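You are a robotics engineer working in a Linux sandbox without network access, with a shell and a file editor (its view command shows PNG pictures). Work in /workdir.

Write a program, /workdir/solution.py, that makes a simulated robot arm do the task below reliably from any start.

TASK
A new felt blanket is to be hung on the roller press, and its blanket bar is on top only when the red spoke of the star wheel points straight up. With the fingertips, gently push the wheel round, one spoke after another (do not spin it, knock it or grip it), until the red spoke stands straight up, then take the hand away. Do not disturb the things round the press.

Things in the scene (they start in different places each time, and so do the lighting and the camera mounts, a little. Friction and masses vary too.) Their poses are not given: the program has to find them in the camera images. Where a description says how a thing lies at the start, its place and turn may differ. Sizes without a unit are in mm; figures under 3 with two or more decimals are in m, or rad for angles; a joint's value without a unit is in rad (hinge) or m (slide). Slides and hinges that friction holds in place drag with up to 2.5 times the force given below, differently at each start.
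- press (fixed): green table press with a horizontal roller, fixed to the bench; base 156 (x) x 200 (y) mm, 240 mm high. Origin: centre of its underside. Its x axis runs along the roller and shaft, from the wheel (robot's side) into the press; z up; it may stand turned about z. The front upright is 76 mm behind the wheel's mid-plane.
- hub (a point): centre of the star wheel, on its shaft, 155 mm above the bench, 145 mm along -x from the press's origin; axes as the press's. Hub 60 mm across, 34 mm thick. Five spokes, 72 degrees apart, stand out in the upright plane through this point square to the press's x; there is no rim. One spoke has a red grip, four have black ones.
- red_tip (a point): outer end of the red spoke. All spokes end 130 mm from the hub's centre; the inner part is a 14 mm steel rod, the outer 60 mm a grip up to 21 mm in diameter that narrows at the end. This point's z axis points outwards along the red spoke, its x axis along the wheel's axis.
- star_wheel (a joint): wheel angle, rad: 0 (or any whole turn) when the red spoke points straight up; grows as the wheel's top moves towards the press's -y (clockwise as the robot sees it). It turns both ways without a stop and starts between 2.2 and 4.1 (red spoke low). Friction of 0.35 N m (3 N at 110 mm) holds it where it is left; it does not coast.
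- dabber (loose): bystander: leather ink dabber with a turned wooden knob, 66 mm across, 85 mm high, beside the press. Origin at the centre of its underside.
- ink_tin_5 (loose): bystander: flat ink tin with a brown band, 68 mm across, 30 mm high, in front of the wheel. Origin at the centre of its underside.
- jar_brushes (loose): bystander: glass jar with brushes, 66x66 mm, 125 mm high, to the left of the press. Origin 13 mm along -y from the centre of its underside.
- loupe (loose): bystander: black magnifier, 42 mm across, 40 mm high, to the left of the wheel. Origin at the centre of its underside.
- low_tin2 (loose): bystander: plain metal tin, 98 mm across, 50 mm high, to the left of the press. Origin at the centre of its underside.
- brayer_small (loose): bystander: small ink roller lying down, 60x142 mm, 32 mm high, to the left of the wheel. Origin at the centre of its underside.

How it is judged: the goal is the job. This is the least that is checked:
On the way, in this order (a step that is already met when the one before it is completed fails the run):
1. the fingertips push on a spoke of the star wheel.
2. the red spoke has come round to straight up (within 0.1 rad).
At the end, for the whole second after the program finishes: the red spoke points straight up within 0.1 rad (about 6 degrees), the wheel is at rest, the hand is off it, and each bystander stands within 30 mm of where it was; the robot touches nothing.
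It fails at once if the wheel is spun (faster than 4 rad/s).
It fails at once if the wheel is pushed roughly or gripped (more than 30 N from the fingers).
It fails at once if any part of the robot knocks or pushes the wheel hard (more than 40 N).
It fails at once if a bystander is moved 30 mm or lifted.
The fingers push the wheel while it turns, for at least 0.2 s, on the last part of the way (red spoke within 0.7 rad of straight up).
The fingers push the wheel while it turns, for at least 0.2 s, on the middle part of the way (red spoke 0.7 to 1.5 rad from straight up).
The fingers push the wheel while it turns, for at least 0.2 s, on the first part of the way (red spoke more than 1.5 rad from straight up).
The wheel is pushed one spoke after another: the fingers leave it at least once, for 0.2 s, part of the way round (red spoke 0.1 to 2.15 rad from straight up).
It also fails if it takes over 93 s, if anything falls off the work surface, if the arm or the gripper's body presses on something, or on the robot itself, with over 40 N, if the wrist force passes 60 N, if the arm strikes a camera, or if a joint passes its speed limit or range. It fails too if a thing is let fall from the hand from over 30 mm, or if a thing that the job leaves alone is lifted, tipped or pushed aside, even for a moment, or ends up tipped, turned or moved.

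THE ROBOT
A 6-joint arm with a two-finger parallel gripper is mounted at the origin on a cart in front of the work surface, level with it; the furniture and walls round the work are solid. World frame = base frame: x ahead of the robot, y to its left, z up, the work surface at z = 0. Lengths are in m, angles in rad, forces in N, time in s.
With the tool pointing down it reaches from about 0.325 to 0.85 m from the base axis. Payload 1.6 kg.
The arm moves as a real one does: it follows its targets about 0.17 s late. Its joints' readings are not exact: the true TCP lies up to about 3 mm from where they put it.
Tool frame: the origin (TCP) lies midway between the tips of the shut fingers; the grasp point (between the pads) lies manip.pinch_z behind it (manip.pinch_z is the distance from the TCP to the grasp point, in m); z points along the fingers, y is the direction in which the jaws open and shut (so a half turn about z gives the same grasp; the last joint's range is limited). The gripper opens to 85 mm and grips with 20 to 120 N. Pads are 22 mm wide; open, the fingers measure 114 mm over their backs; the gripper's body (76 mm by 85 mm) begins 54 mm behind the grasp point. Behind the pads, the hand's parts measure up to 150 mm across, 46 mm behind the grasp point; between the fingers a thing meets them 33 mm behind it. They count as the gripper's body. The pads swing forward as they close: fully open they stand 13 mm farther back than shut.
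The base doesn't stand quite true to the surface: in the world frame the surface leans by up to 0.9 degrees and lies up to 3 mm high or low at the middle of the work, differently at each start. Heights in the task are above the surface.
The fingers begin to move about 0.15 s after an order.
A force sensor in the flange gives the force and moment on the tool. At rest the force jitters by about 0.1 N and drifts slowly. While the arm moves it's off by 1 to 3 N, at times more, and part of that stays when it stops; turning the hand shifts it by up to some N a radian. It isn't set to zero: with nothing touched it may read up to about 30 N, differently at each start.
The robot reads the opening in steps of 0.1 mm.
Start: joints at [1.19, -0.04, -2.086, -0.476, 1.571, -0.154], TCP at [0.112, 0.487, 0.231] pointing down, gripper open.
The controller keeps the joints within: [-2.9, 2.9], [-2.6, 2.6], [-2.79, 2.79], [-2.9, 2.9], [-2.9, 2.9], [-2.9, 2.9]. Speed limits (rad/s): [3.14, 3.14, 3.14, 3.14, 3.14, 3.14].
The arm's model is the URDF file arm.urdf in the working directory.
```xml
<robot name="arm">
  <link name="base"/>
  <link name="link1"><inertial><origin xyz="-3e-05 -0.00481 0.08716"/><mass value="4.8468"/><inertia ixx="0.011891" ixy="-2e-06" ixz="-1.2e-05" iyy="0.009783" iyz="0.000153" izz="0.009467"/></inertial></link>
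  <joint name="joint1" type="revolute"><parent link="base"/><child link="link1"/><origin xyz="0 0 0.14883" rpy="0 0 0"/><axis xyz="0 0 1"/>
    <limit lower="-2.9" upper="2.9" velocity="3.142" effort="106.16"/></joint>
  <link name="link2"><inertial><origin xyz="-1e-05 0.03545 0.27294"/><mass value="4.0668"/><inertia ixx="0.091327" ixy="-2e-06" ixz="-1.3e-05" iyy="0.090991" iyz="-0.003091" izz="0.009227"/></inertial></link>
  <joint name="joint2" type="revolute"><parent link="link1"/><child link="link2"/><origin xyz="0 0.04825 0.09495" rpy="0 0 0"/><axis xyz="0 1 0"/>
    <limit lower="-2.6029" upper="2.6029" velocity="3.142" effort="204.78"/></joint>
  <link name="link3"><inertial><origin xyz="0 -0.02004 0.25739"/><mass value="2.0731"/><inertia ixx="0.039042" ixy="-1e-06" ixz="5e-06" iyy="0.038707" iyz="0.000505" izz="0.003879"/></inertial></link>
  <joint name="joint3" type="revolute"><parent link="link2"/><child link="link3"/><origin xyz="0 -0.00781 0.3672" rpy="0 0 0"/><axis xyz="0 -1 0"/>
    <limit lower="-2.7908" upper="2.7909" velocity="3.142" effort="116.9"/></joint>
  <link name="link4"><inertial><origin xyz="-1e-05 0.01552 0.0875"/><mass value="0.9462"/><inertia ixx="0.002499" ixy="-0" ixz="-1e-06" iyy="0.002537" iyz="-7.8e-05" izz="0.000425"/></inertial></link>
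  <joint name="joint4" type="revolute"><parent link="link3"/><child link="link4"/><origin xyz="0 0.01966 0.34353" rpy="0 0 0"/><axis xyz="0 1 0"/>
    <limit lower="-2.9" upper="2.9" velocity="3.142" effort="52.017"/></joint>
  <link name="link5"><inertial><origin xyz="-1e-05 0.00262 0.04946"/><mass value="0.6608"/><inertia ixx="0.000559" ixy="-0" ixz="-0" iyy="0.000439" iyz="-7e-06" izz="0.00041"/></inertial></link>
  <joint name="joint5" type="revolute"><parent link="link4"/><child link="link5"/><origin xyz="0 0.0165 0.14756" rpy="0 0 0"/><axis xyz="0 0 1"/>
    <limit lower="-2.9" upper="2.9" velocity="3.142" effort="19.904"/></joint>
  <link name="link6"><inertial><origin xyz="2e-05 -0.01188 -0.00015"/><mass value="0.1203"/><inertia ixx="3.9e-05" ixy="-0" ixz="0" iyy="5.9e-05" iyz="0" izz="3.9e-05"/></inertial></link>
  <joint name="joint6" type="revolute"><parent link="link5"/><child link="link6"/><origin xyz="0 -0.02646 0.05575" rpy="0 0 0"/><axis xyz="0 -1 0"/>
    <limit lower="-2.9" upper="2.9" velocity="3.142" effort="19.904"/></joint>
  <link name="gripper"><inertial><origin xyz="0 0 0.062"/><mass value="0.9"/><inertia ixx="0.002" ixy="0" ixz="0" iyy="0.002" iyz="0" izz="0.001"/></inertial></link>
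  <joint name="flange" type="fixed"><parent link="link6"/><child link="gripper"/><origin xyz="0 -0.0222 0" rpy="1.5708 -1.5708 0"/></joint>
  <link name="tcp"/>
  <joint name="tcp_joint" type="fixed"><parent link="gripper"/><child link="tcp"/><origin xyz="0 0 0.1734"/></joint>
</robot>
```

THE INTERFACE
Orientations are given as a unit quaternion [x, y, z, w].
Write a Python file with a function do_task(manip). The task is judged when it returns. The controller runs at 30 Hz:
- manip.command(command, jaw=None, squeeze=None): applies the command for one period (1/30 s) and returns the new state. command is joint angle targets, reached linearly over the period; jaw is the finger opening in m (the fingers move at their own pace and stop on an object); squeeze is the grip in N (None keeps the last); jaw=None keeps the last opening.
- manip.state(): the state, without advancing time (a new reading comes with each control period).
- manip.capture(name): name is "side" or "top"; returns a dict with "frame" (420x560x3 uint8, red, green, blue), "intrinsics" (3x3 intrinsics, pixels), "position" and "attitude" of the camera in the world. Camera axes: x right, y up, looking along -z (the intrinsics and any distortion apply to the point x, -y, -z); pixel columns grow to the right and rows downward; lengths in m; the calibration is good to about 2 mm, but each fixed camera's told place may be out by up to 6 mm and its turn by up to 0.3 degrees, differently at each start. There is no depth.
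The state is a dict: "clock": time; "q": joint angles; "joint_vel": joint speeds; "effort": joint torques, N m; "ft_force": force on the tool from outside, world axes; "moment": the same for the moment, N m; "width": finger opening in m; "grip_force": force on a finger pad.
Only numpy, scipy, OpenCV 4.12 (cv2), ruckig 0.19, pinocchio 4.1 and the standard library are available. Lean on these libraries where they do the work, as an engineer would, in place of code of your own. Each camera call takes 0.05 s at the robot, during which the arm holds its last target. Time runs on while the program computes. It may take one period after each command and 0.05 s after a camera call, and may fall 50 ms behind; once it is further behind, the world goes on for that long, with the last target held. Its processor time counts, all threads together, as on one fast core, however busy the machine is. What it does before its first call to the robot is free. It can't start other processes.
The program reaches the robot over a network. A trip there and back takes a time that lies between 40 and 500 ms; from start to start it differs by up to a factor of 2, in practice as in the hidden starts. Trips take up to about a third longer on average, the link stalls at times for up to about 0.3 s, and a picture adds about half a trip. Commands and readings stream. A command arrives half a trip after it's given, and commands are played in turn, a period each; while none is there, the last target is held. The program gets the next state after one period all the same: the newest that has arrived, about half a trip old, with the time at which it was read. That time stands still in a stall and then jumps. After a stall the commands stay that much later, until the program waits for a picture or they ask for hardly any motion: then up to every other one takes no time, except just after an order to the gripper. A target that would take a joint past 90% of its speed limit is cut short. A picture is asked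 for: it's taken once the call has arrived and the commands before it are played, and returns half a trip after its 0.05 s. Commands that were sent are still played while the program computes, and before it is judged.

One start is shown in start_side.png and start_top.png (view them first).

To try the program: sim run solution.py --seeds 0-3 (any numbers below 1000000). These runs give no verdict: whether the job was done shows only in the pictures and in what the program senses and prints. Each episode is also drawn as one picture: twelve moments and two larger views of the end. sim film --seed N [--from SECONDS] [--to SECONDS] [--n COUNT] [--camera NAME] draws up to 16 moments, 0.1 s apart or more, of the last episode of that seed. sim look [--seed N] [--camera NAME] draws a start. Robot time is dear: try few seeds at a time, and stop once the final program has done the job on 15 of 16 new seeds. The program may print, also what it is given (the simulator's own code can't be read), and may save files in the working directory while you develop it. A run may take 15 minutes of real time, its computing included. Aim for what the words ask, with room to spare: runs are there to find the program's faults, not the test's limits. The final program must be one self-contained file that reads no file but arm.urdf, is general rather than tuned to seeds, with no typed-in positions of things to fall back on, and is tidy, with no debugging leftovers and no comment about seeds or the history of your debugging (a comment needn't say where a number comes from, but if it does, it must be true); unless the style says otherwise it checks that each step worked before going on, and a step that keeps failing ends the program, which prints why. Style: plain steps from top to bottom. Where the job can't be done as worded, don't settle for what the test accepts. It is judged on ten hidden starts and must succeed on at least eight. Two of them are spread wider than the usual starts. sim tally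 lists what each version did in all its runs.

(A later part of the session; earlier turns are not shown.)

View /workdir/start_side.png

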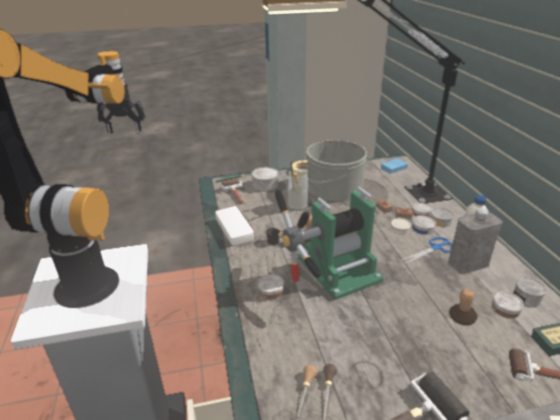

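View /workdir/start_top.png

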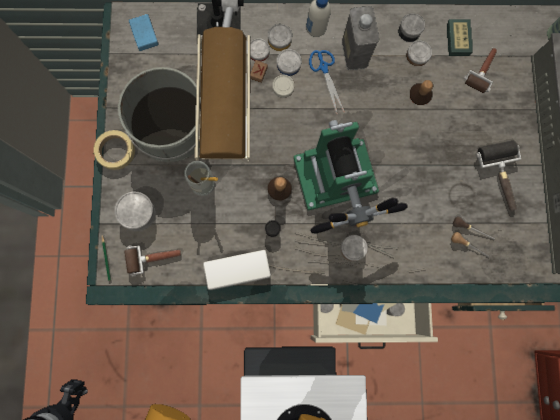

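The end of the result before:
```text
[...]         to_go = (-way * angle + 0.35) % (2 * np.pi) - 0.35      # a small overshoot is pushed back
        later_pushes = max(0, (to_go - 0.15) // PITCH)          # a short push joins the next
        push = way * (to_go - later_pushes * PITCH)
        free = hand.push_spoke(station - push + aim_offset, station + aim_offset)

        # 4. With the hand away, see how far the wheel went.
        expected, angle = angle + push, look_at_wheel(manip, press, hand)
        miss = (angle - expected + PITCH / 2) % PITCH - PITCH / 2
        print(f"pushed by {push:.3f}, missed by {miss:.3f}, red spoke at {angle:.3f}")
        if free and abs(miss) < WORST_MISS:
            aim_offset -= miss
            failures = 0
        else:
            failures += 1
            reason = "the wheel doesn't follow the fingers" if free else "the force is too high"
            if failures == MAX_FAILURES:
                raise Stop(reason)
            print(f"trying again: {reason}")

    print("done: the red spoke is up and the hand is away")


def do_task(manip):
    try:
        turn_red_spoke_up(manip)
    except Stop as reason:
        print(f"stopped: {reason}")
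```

```bash
cd /workdir; sim run solution.py --seeds 1000-1007 | tee f1.txt
cat > ends.py <<'E'
import sys,re,cv2,numpy as np
T=[]
for s,p in re.findall(r'seed (\d+) drawn, picture: (\S+)',open(sys.argv[1]).read()):
    im=cv2.imread(p)[675:]; t=np.hstack([im[60:340,90:560],im[150:430,820:1100]]); t=cv2.resize(t,None,fx=1.25,fy=1.25); cv2.putText(t,s,(5,22),0,.8,(0,255,255),2); T.append(t)
cv2.imwrite('pics/ends.png',np.vstack([np.hstack(T[i:i+2]) for i in range(0,len(T),2)]))
E
python3 ends.py f1.txt
```

View /workdir/pics/ends.png

```text
seed 1000: ran (41.77 s, 1.39 s of it while the program computed)
  peaks (forces smoothed over 0.04 s; joint_speed as a share of its limit): {'wrist_N': 9.98, 'joint_speed': 0.42}
  printed:
    hub at [ 0.487 -0.078  0.155], press turned -0.42, red spoke at -3.091
    hand slanted by 0.00
    pushed by 0.578, missed by -0.041, red spoke at -2.555
    pushed by 1.298, missed by -0.003, red spoke at -1.259
    pushed by 1.259, missed by -0.010, red spoke at -0.010
    done: the red spoke is up and the hand is away
seed 1001: ran (31.79 s, 1.31 s of it while the program computed)
  peaks (forces smoothed over 0.04 s; joint_speed as a share of its limit): {'wrist_N': 14.2, 'joint_speed': 0.41}
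  printed:
    hub at [ 0.487 -0.233  0.155], press turned 0.01, red spoke at 2.353
    hand slanted by 0.00
    pushed by -1.096, missed by 0.056, red spoke at 1.312
    pushed by -1.312, missed by 0.001, red spoke at 0.001
    done: the red spoke is up and the hand is away
seed 1002: ran (40.98 s, 1.43 s of it while the program computed)
  peaks (forces smoothed over 0.04 s; joint_speed as a share of its limit): {'wrist_N': 12.33, 'joint_speed': 0.41}
  printed:
    hub at [ 0.48  -0.178  0.155], press turned -0.32, red spoke at 2.835
    hand slanted by 0.00
    pushed by -0.322, missed by 0.008, red spoke at 2.521
    pushed by -1.265, missed by -0.004, red spoke at 1.253
    pushed by -1.253, missed by -0.000, red spoke at -0.000
    done: the red spoke is up and the hand is away
seed 1003: ran (32.47 s, 1.15 s of it while the program computed)
  peaks (forces smoothed over 0.04 s; joint_speed as a share of its limit): {'wrist_N': 6.91, 'joint_speed': 0.41}
  printed:
    hub at [ 0.503 -0.137  0.155], press turned -0.03, red spoke at -2.659
    hand slanted by 0.00
    pushed by 1.403, missed by -0.028, red spoke at -1.284
    pushed by 1.284, missed by -0.012, red spoke at -0.012
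    done: the red spoke is up and the hand is away
seed 1004: ran (43.34 s, 1.52 s of it while the program computed)
  peaks (forces smoothed over 0.04 s; joint_speed as a share of its limit): {'wrist_N': 12.43, 'joint_speed': 0.42}
  printed:
    hub at [ 0.516 -0.275  0.155], press turned 0.17, red spoke at -2.917
    hand slanted by 0.08
    pushed by 0.403, missed by 0.009, red spoke at -2.504
    pushed by 1.248, missed by 0.001, red spoke at -1.256
    pushed by 1.256, missed by -0.001, red spoke at -0.001
    done: the red spoke is up and the hand is away
seed 1005: ran (31.23 s, 1.0 s of it while the program computed)
  peaks (forces smoothed over 0.04 s; joint_speed as a share of its limit): {'wrist_N': 7.97, 'joint_speed': 0.41}
  printed:
    hub at [ 0.538 -0.086  0.155], press turned -0.08, red spoke at -2.502
    hand slanted by 0.00
    pushed by 1.246, missed by 0.032, red spoke at -1.224
    pushed by 1.224, missed by -0.006, red spoke at -0.006
    done: the red spoke is up and the hand is away
seed 1006: ran (31.64 s, 1.32 s of it while the program computed)
  peaks (forces smoothed over 0.04 s; joint_speed as a share of its limit): {'wrist_N': 10.72, 'joint_speed': 0.41}
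  printed:
    hub at [ 0.506 -0.19   0.155], press turned -0.33, red spoke at -2.561
    hand slanted by 0.00
    pushed by 1.305, missed by -0.009, red spoke at -1.266
    pushed by 1.266, missed by -0.014, red spoke at -0.014
    done: the red spoke is up and the hand is away
seed 1007: ran (40.88 s, 1.39 s of it while the program computed)
  peaks (forces smoothed over 0.04 s; joint_speed as a share of its limit): {'wrist_N': 9.22, 'joint_speed': 0.42}
  printed:
    hub at [ 0.529 -0.074  0.155], press turned 0.23, red spoke at -2.995
    hand slanted by 0.00
    pushed by 0.481, missed by -0.034, red spoke at -2.547
    pushed by 1.291, missed by 0.000, red spoke at -1.256
    pushed by 1.256, missed by 0.001, red spoke at 0.001
    done: the red spoke is up and the hand is away
seed 1000 drawn, picture: /workdir/pics/film_28_1000.png
seed 1001 drawn, picture: /workdir/pics/film_28_1001.png
seed 1002 drawn, picture: /workdir/pics/film_28_1002.png
seed 1003 drawn, picture: /workdir/pics/film_28_1003.png
seed 1004 drawn, picture: /workdir/pics/film_28_1004.png
seed 1005 drawn, picture: /workdir/pics/film_28_1005.png
seed 1006 drawn, picture: /workdir/pics/film_28_1006.png
seed 1007 drawn, picture: /workdir/pics/film_28_1007.png
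8 run
```

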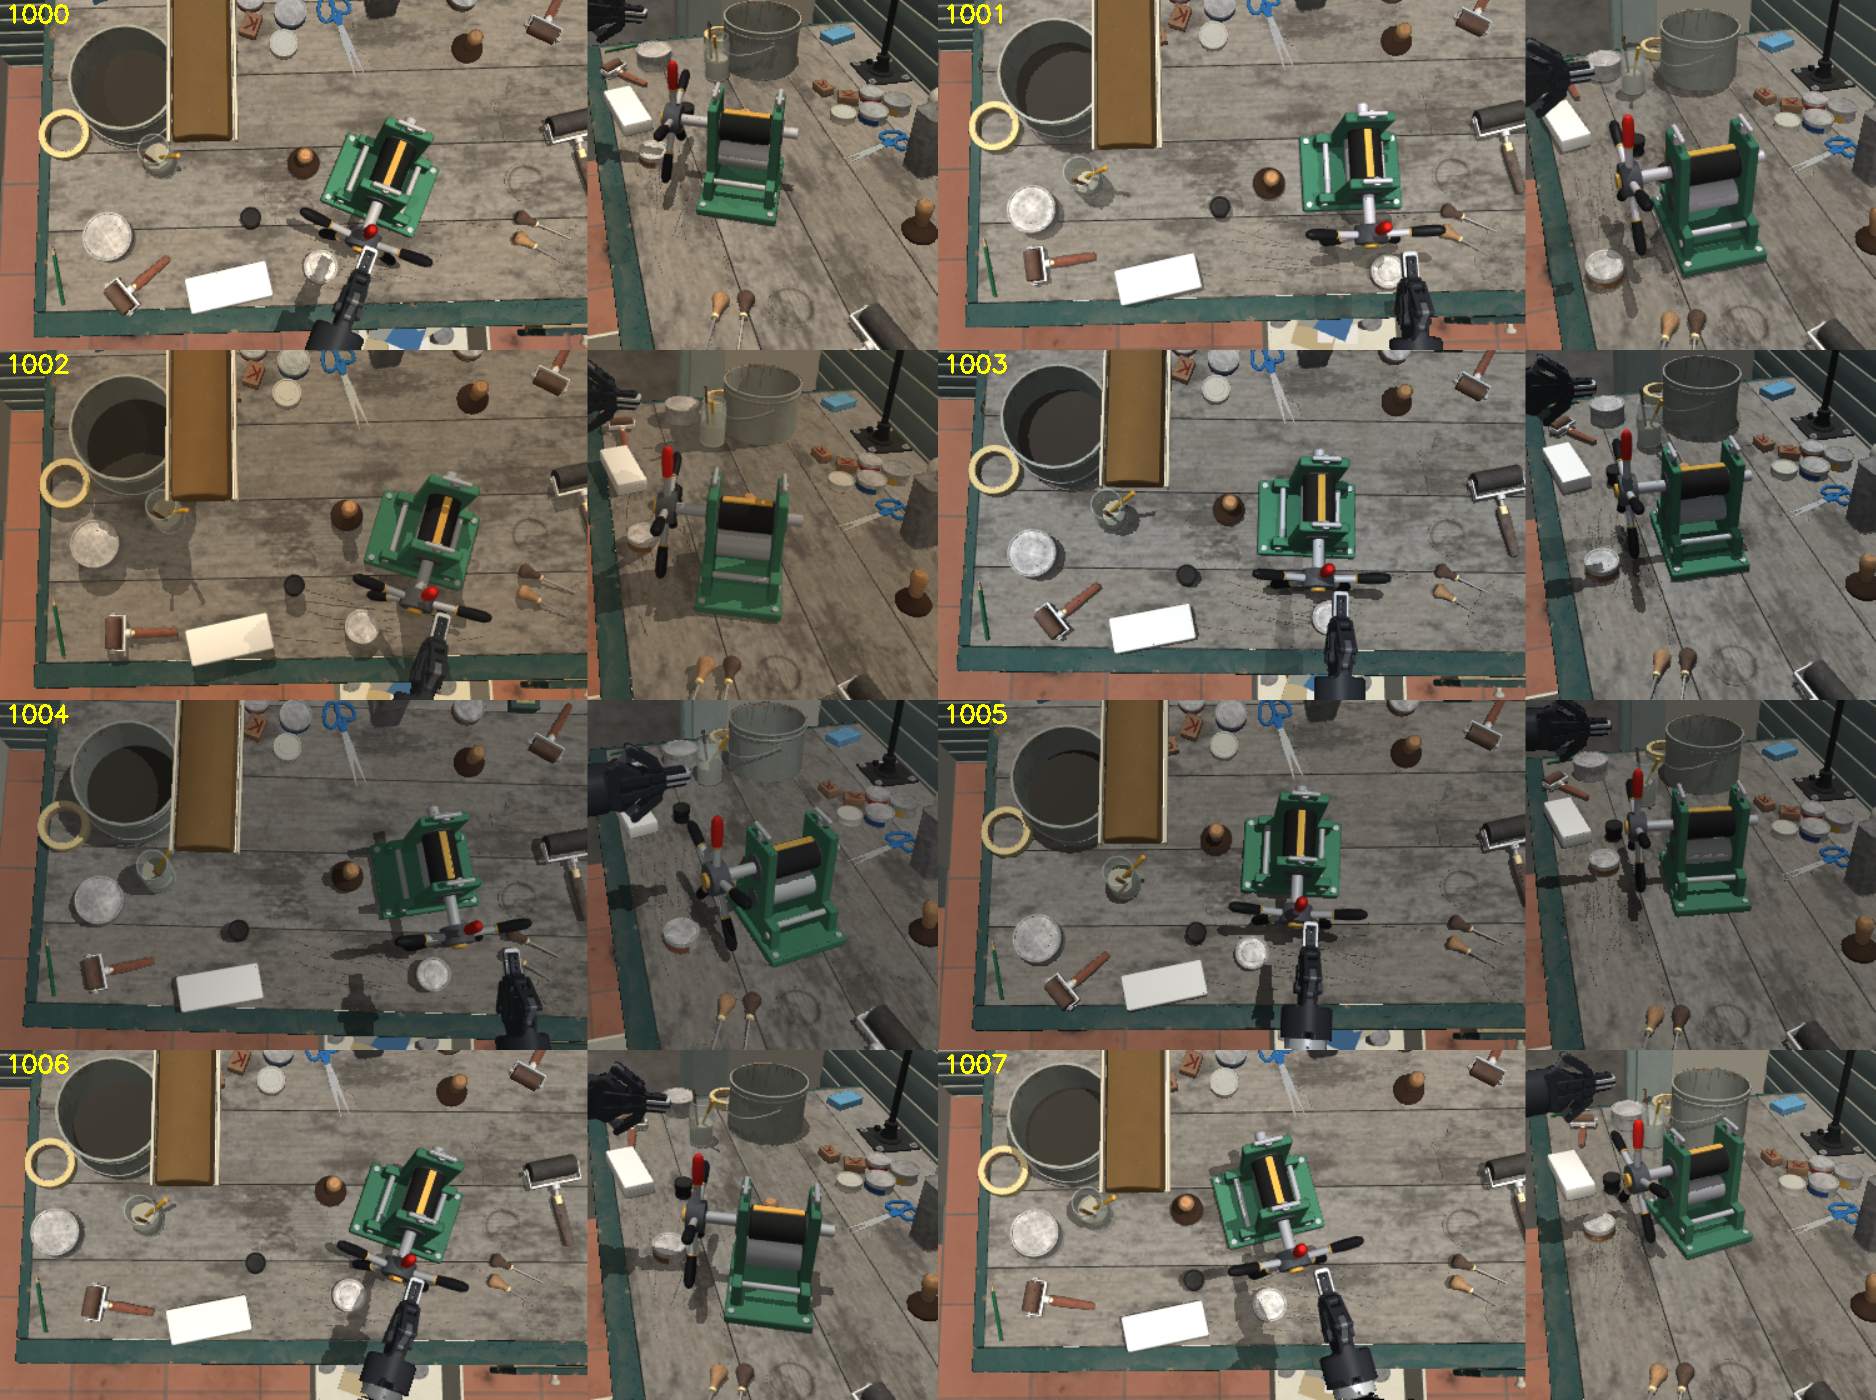

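```bash
cd /workdir; sim run solution.py --seeds 1008-1015 | tee f2.txt | grep -v drawn; python3 ends.py f2.txt
python3 - <<'E'
import re,cv2,numpy as np
T=[]
for s,p in re.findall(r'seed (\d+) drawn, picture: (\S+)',open('f1.txt').read()+open('f2.txt').read()):
    im=cv2.imread(p); d=cv2.absdiff(im[:225,:300],im[450:675,900:1200])[70:225,90:300]
    T.append(cv2.resize(np.clip(d*3.,0,255).astype(np.uint8),None,fx=2,fy=2))
cv2.imwrite('pics/diff.png',np.vstack([np.hstack(T[i:i+4]) for i in range(0,16,4)]))
E
sim tally
```

View /workdir/pics/ends.png

View /workdir/pics/diff.png

```text
seed 1008: ran (32.0 s, 1.43 s of it while the program computed)
  peaks (forces smoothed over 0.04 s; joint_speed as a share of its limit): {'wrist_N': 6.06, 'joint_speed': 0.41}
  printed:
    hub at [ 0.477 -0.149  0.155], press turned 0.51, red spoke at -2.235
    hand slanted by 0.32
    pushed by 0.978, missed by -0.007, red spoke at -1.263
    pushed by 1.263, missed by -0.004, red spoke at -0.004
    done: the red spoke is up and the hand is away
seed 1009: ran (33.58 s, 1.13 s of it while the program computed)
  peaks (forces smoothed over 0.04 s; joint_speed as a share of its limit): {'wrist_N': 12.06, 'joint_speed': 0.41}
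  printed:
    hub at [ 0.467 -0.246  0.155], press turned 0.08, red spoke at -2.514
    hand slanted by 0.04
    pushed by 1.258, missed by -0.006, red spoke at -1.263
    pushed by 1.263, missed by -0.004, red spoke at -0.004
    done: the red spoke is up and the hand is away
seed 1010: ran (33.46 s, 1.34 s of it while the program computed)
  peaks (forces smoothed over 0.04 s; joint_speed as a share of its limit): {'wrist_N': 8.35, 'joint_speed': 0.41}
  printed:
    hub at [ 0.537 -0.164  0.155], press turned 0.65, red spoke at -2.488
    hand slanted by 0.36
    pushed by 1.231, missed by -0.070, red spoke at -1.327
    pushed by 1.327, missed by 0.001, red spoke at 0.001
    done: the red spoke is up and the hand is away
seed 1011: ran (31.39 s, 1.18 s of it while the program computed)
  peaks (forces smoothed over 0.04 s; joint_speed as a share of its limit): {'wrist_N': 10.5, 'joint_speed': 0.41}
  printed:
    hub at [ 0.474 -0.126  0.155], press turned 0.30, red spoke at 2.397
    hand slanted by 0.12
    pushed by -1.141, missed by 0.020, red spoke at 1.276
    pushed by -1.276, missed by 0.005, red spoke at 0.005
    done: the red spoke is up and the hand is away
seed 1012: ran (41.65 s, 1.57 s of it while the program computed)
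  peaks (forces smoothed over 0.04 s; joint_speed as a share of its limit): {'wrist_N': 8.7, 'joint_speed': 0.42}
  printed:
    hub at [ 0.532 -0.166  0.155], press turned 0.53, red spoke at 3.118
    hand slanted by 0.24
    pushed by -0.605, missed by -0.032, red spoke at 2.481
    pushed by -1.225, missed by -0.009, red spoke at 1.248
    pushed by -1.248, missed by 0.000, red spoke at 0.000
    done: the red spoke is up and the hand is away
seed 1013: ran (41.44 s, 1.56 s of it while the program computed)
  peaks (forces smoothed over 0.04 s; joint_speed as a share of its limit): {'wrist_N': 5.98, 'joint_speed': 0.41}
  printed:
    hub at [ 0.527 -0.221  0.155], press turned 0.24, red spoke at -2.729
    hand slanted by 0.04
    pushed by 0.216, missed by -0.012, red spoke at -2.525
    pushed by 1.269, missed by 0.013, red spoke at -1.243
    pushed by 1.243, missed by 0.004, red spoke at 0.004
    done: the red spoke is up and the hand is away
seed 1014: ran (42.52 s, 1.97 s of it while the program computed)
  peaks (forces smoothed over 0.04 s; joint_speed as a share of its limit): {'wrist_N': 7.8, 'joint_speed': 0.42}
  printed:
    hub at [ 0.52  -0.136  0.155], press turned 0.48, red spoke at -3.132
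    hand slanted by 0.20
    pushed by 0.619, missed by -0.020, red spoke at -2.534
    pushed by 1.277, missed by -0.003, red spoke at -1.259
    pushed by 1.259, missed by -0.002, red spoke at -0.002
    done: the red spoke is up and the hand is away
seed 1015: ran (32.13 s, 1.18 s of it while the program computed)
  peaks (forces smoothed over 0.04 s; joint_speed as a share of its limit): {'wrist_N': 5.54, 'joint_speed': 0.41}
  printed:
    hub at [ 0.45  -0.114  0.155], press turned 0.15, red spoke at 2.267
    hand slanted by 0.00
    pushed by -1.010, missed by -0.014, red spoke at 1.243
    pushed by -1.243, missed by 0.003, red spoke at 0.003
    done: the red spoke is up and the hand is away
8 run
version 1, grab.py: 12 runs, on seeds 0-11; peak wrist force 0 N, highest fall 0 mm, largest shift of a thing to be left alone 0 mm
version 2, dev.py: 6 runs, on seeds 1-2,6-9; peak wrist force 11 N, highest fall 0 mm, largest shift of a thing to be left alone 0 mm
version 3, dev.py: 2 runs, on seeds 1,6; peak wrist force 12 N, highest fall 0 mm, largest shift of a thing to be left alone 0 mm
version 4, solution.py as it stands: 16 runs, on seeds 1000-1015; peak wrist force 14 N, highest fall 0 mm, largest shift of a thing to be left alone 0 mm
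```

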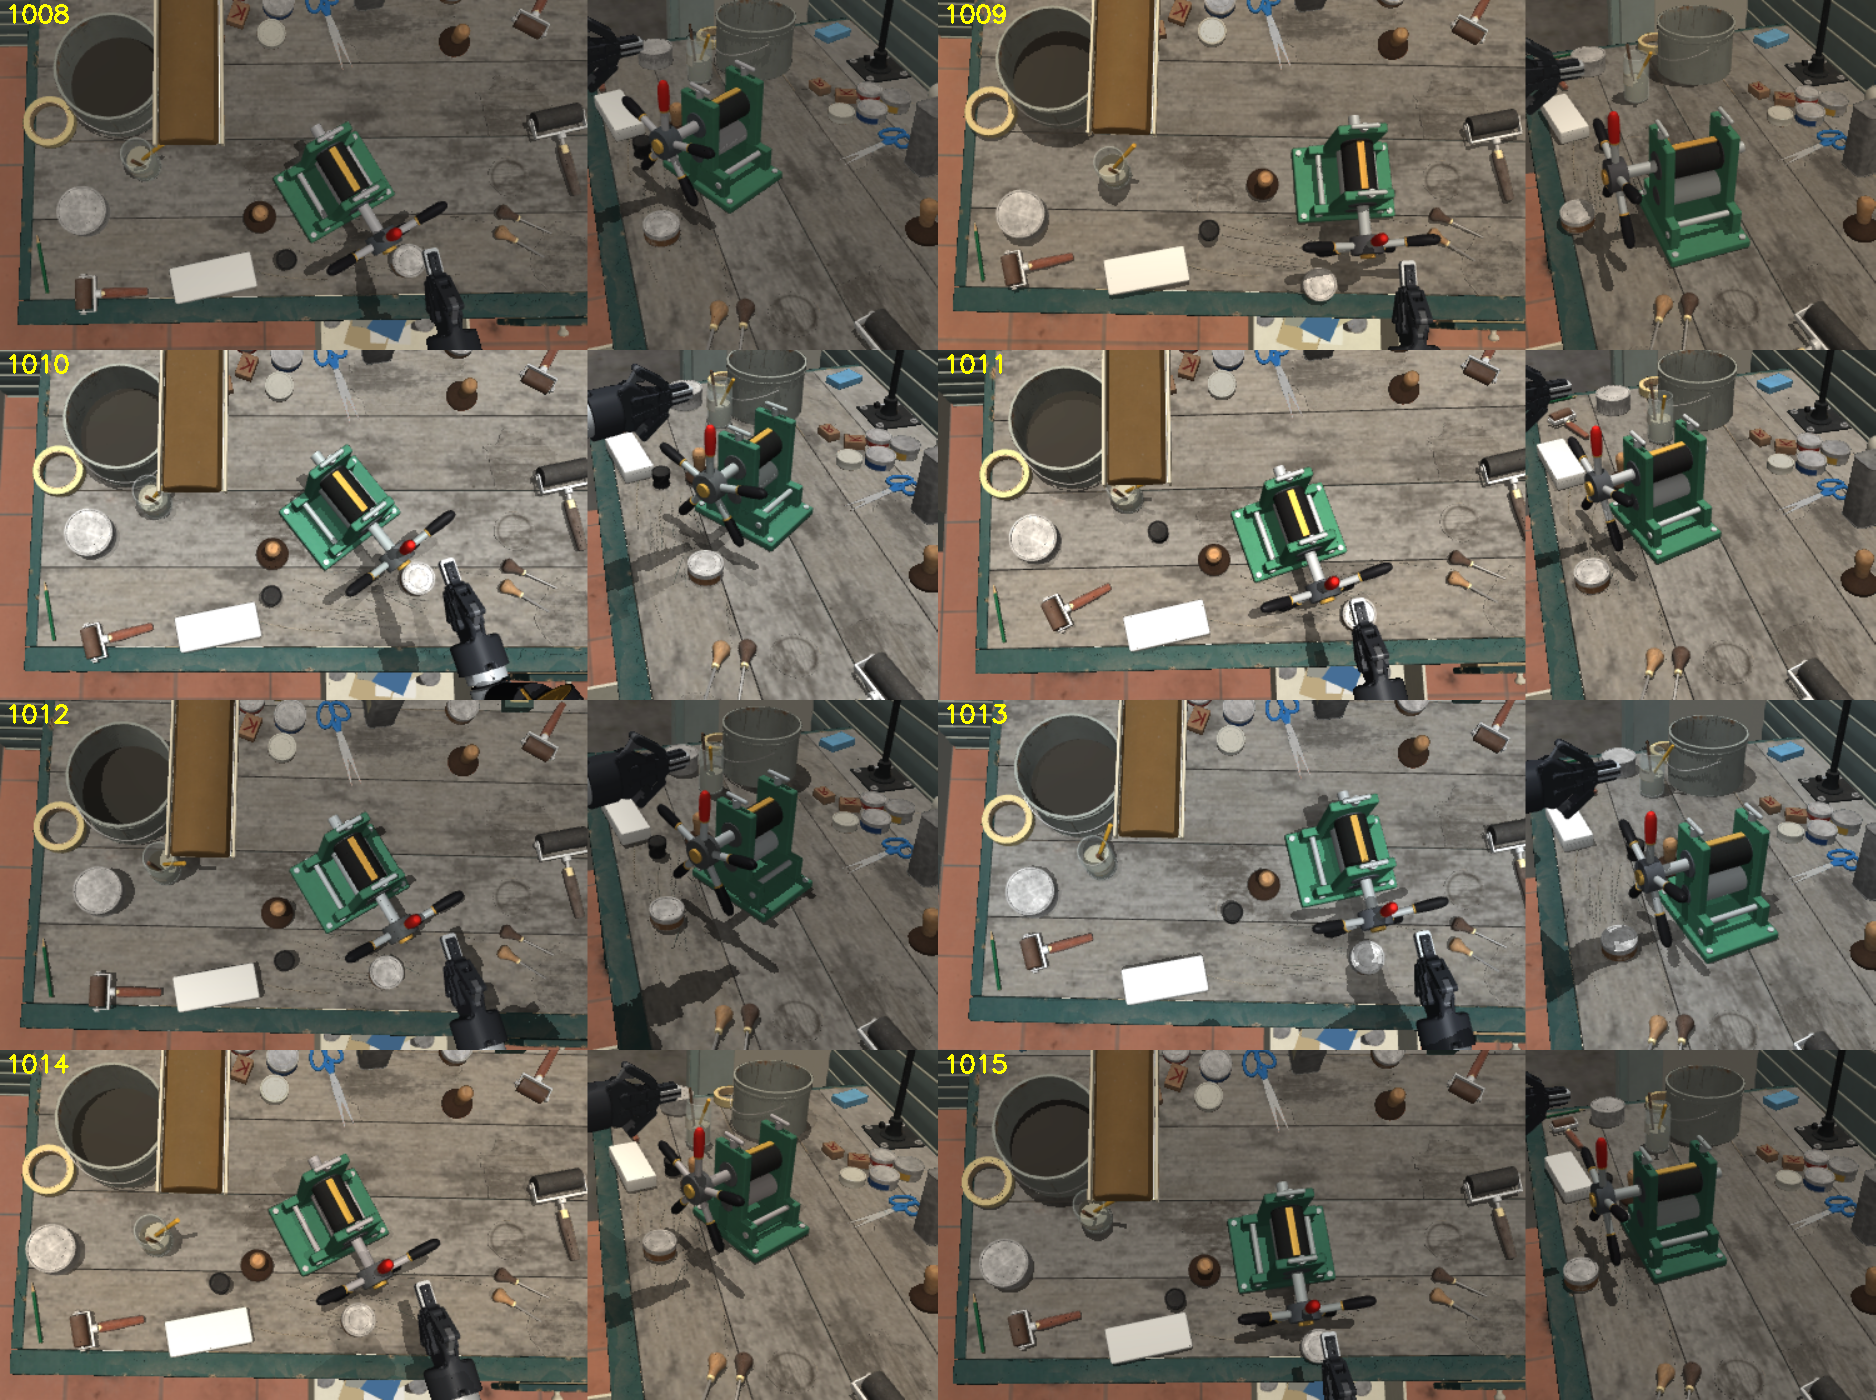

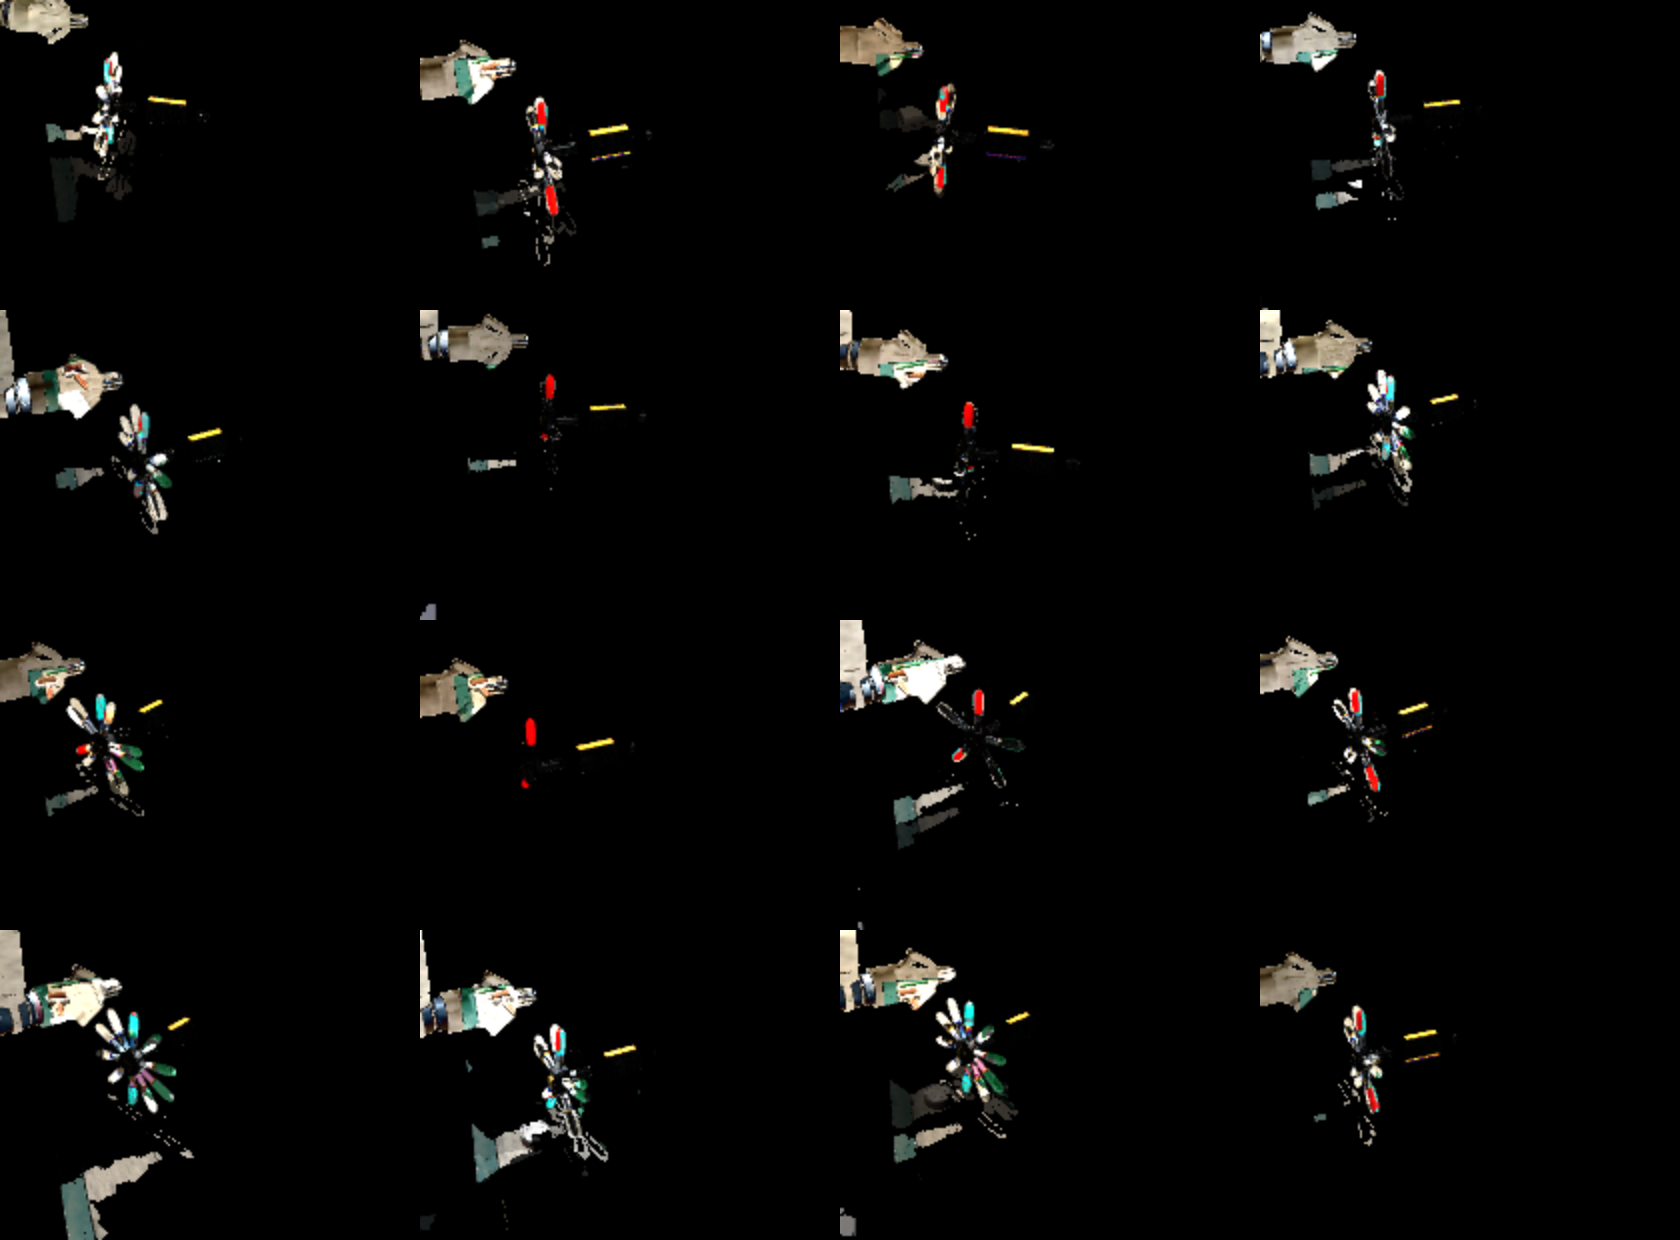

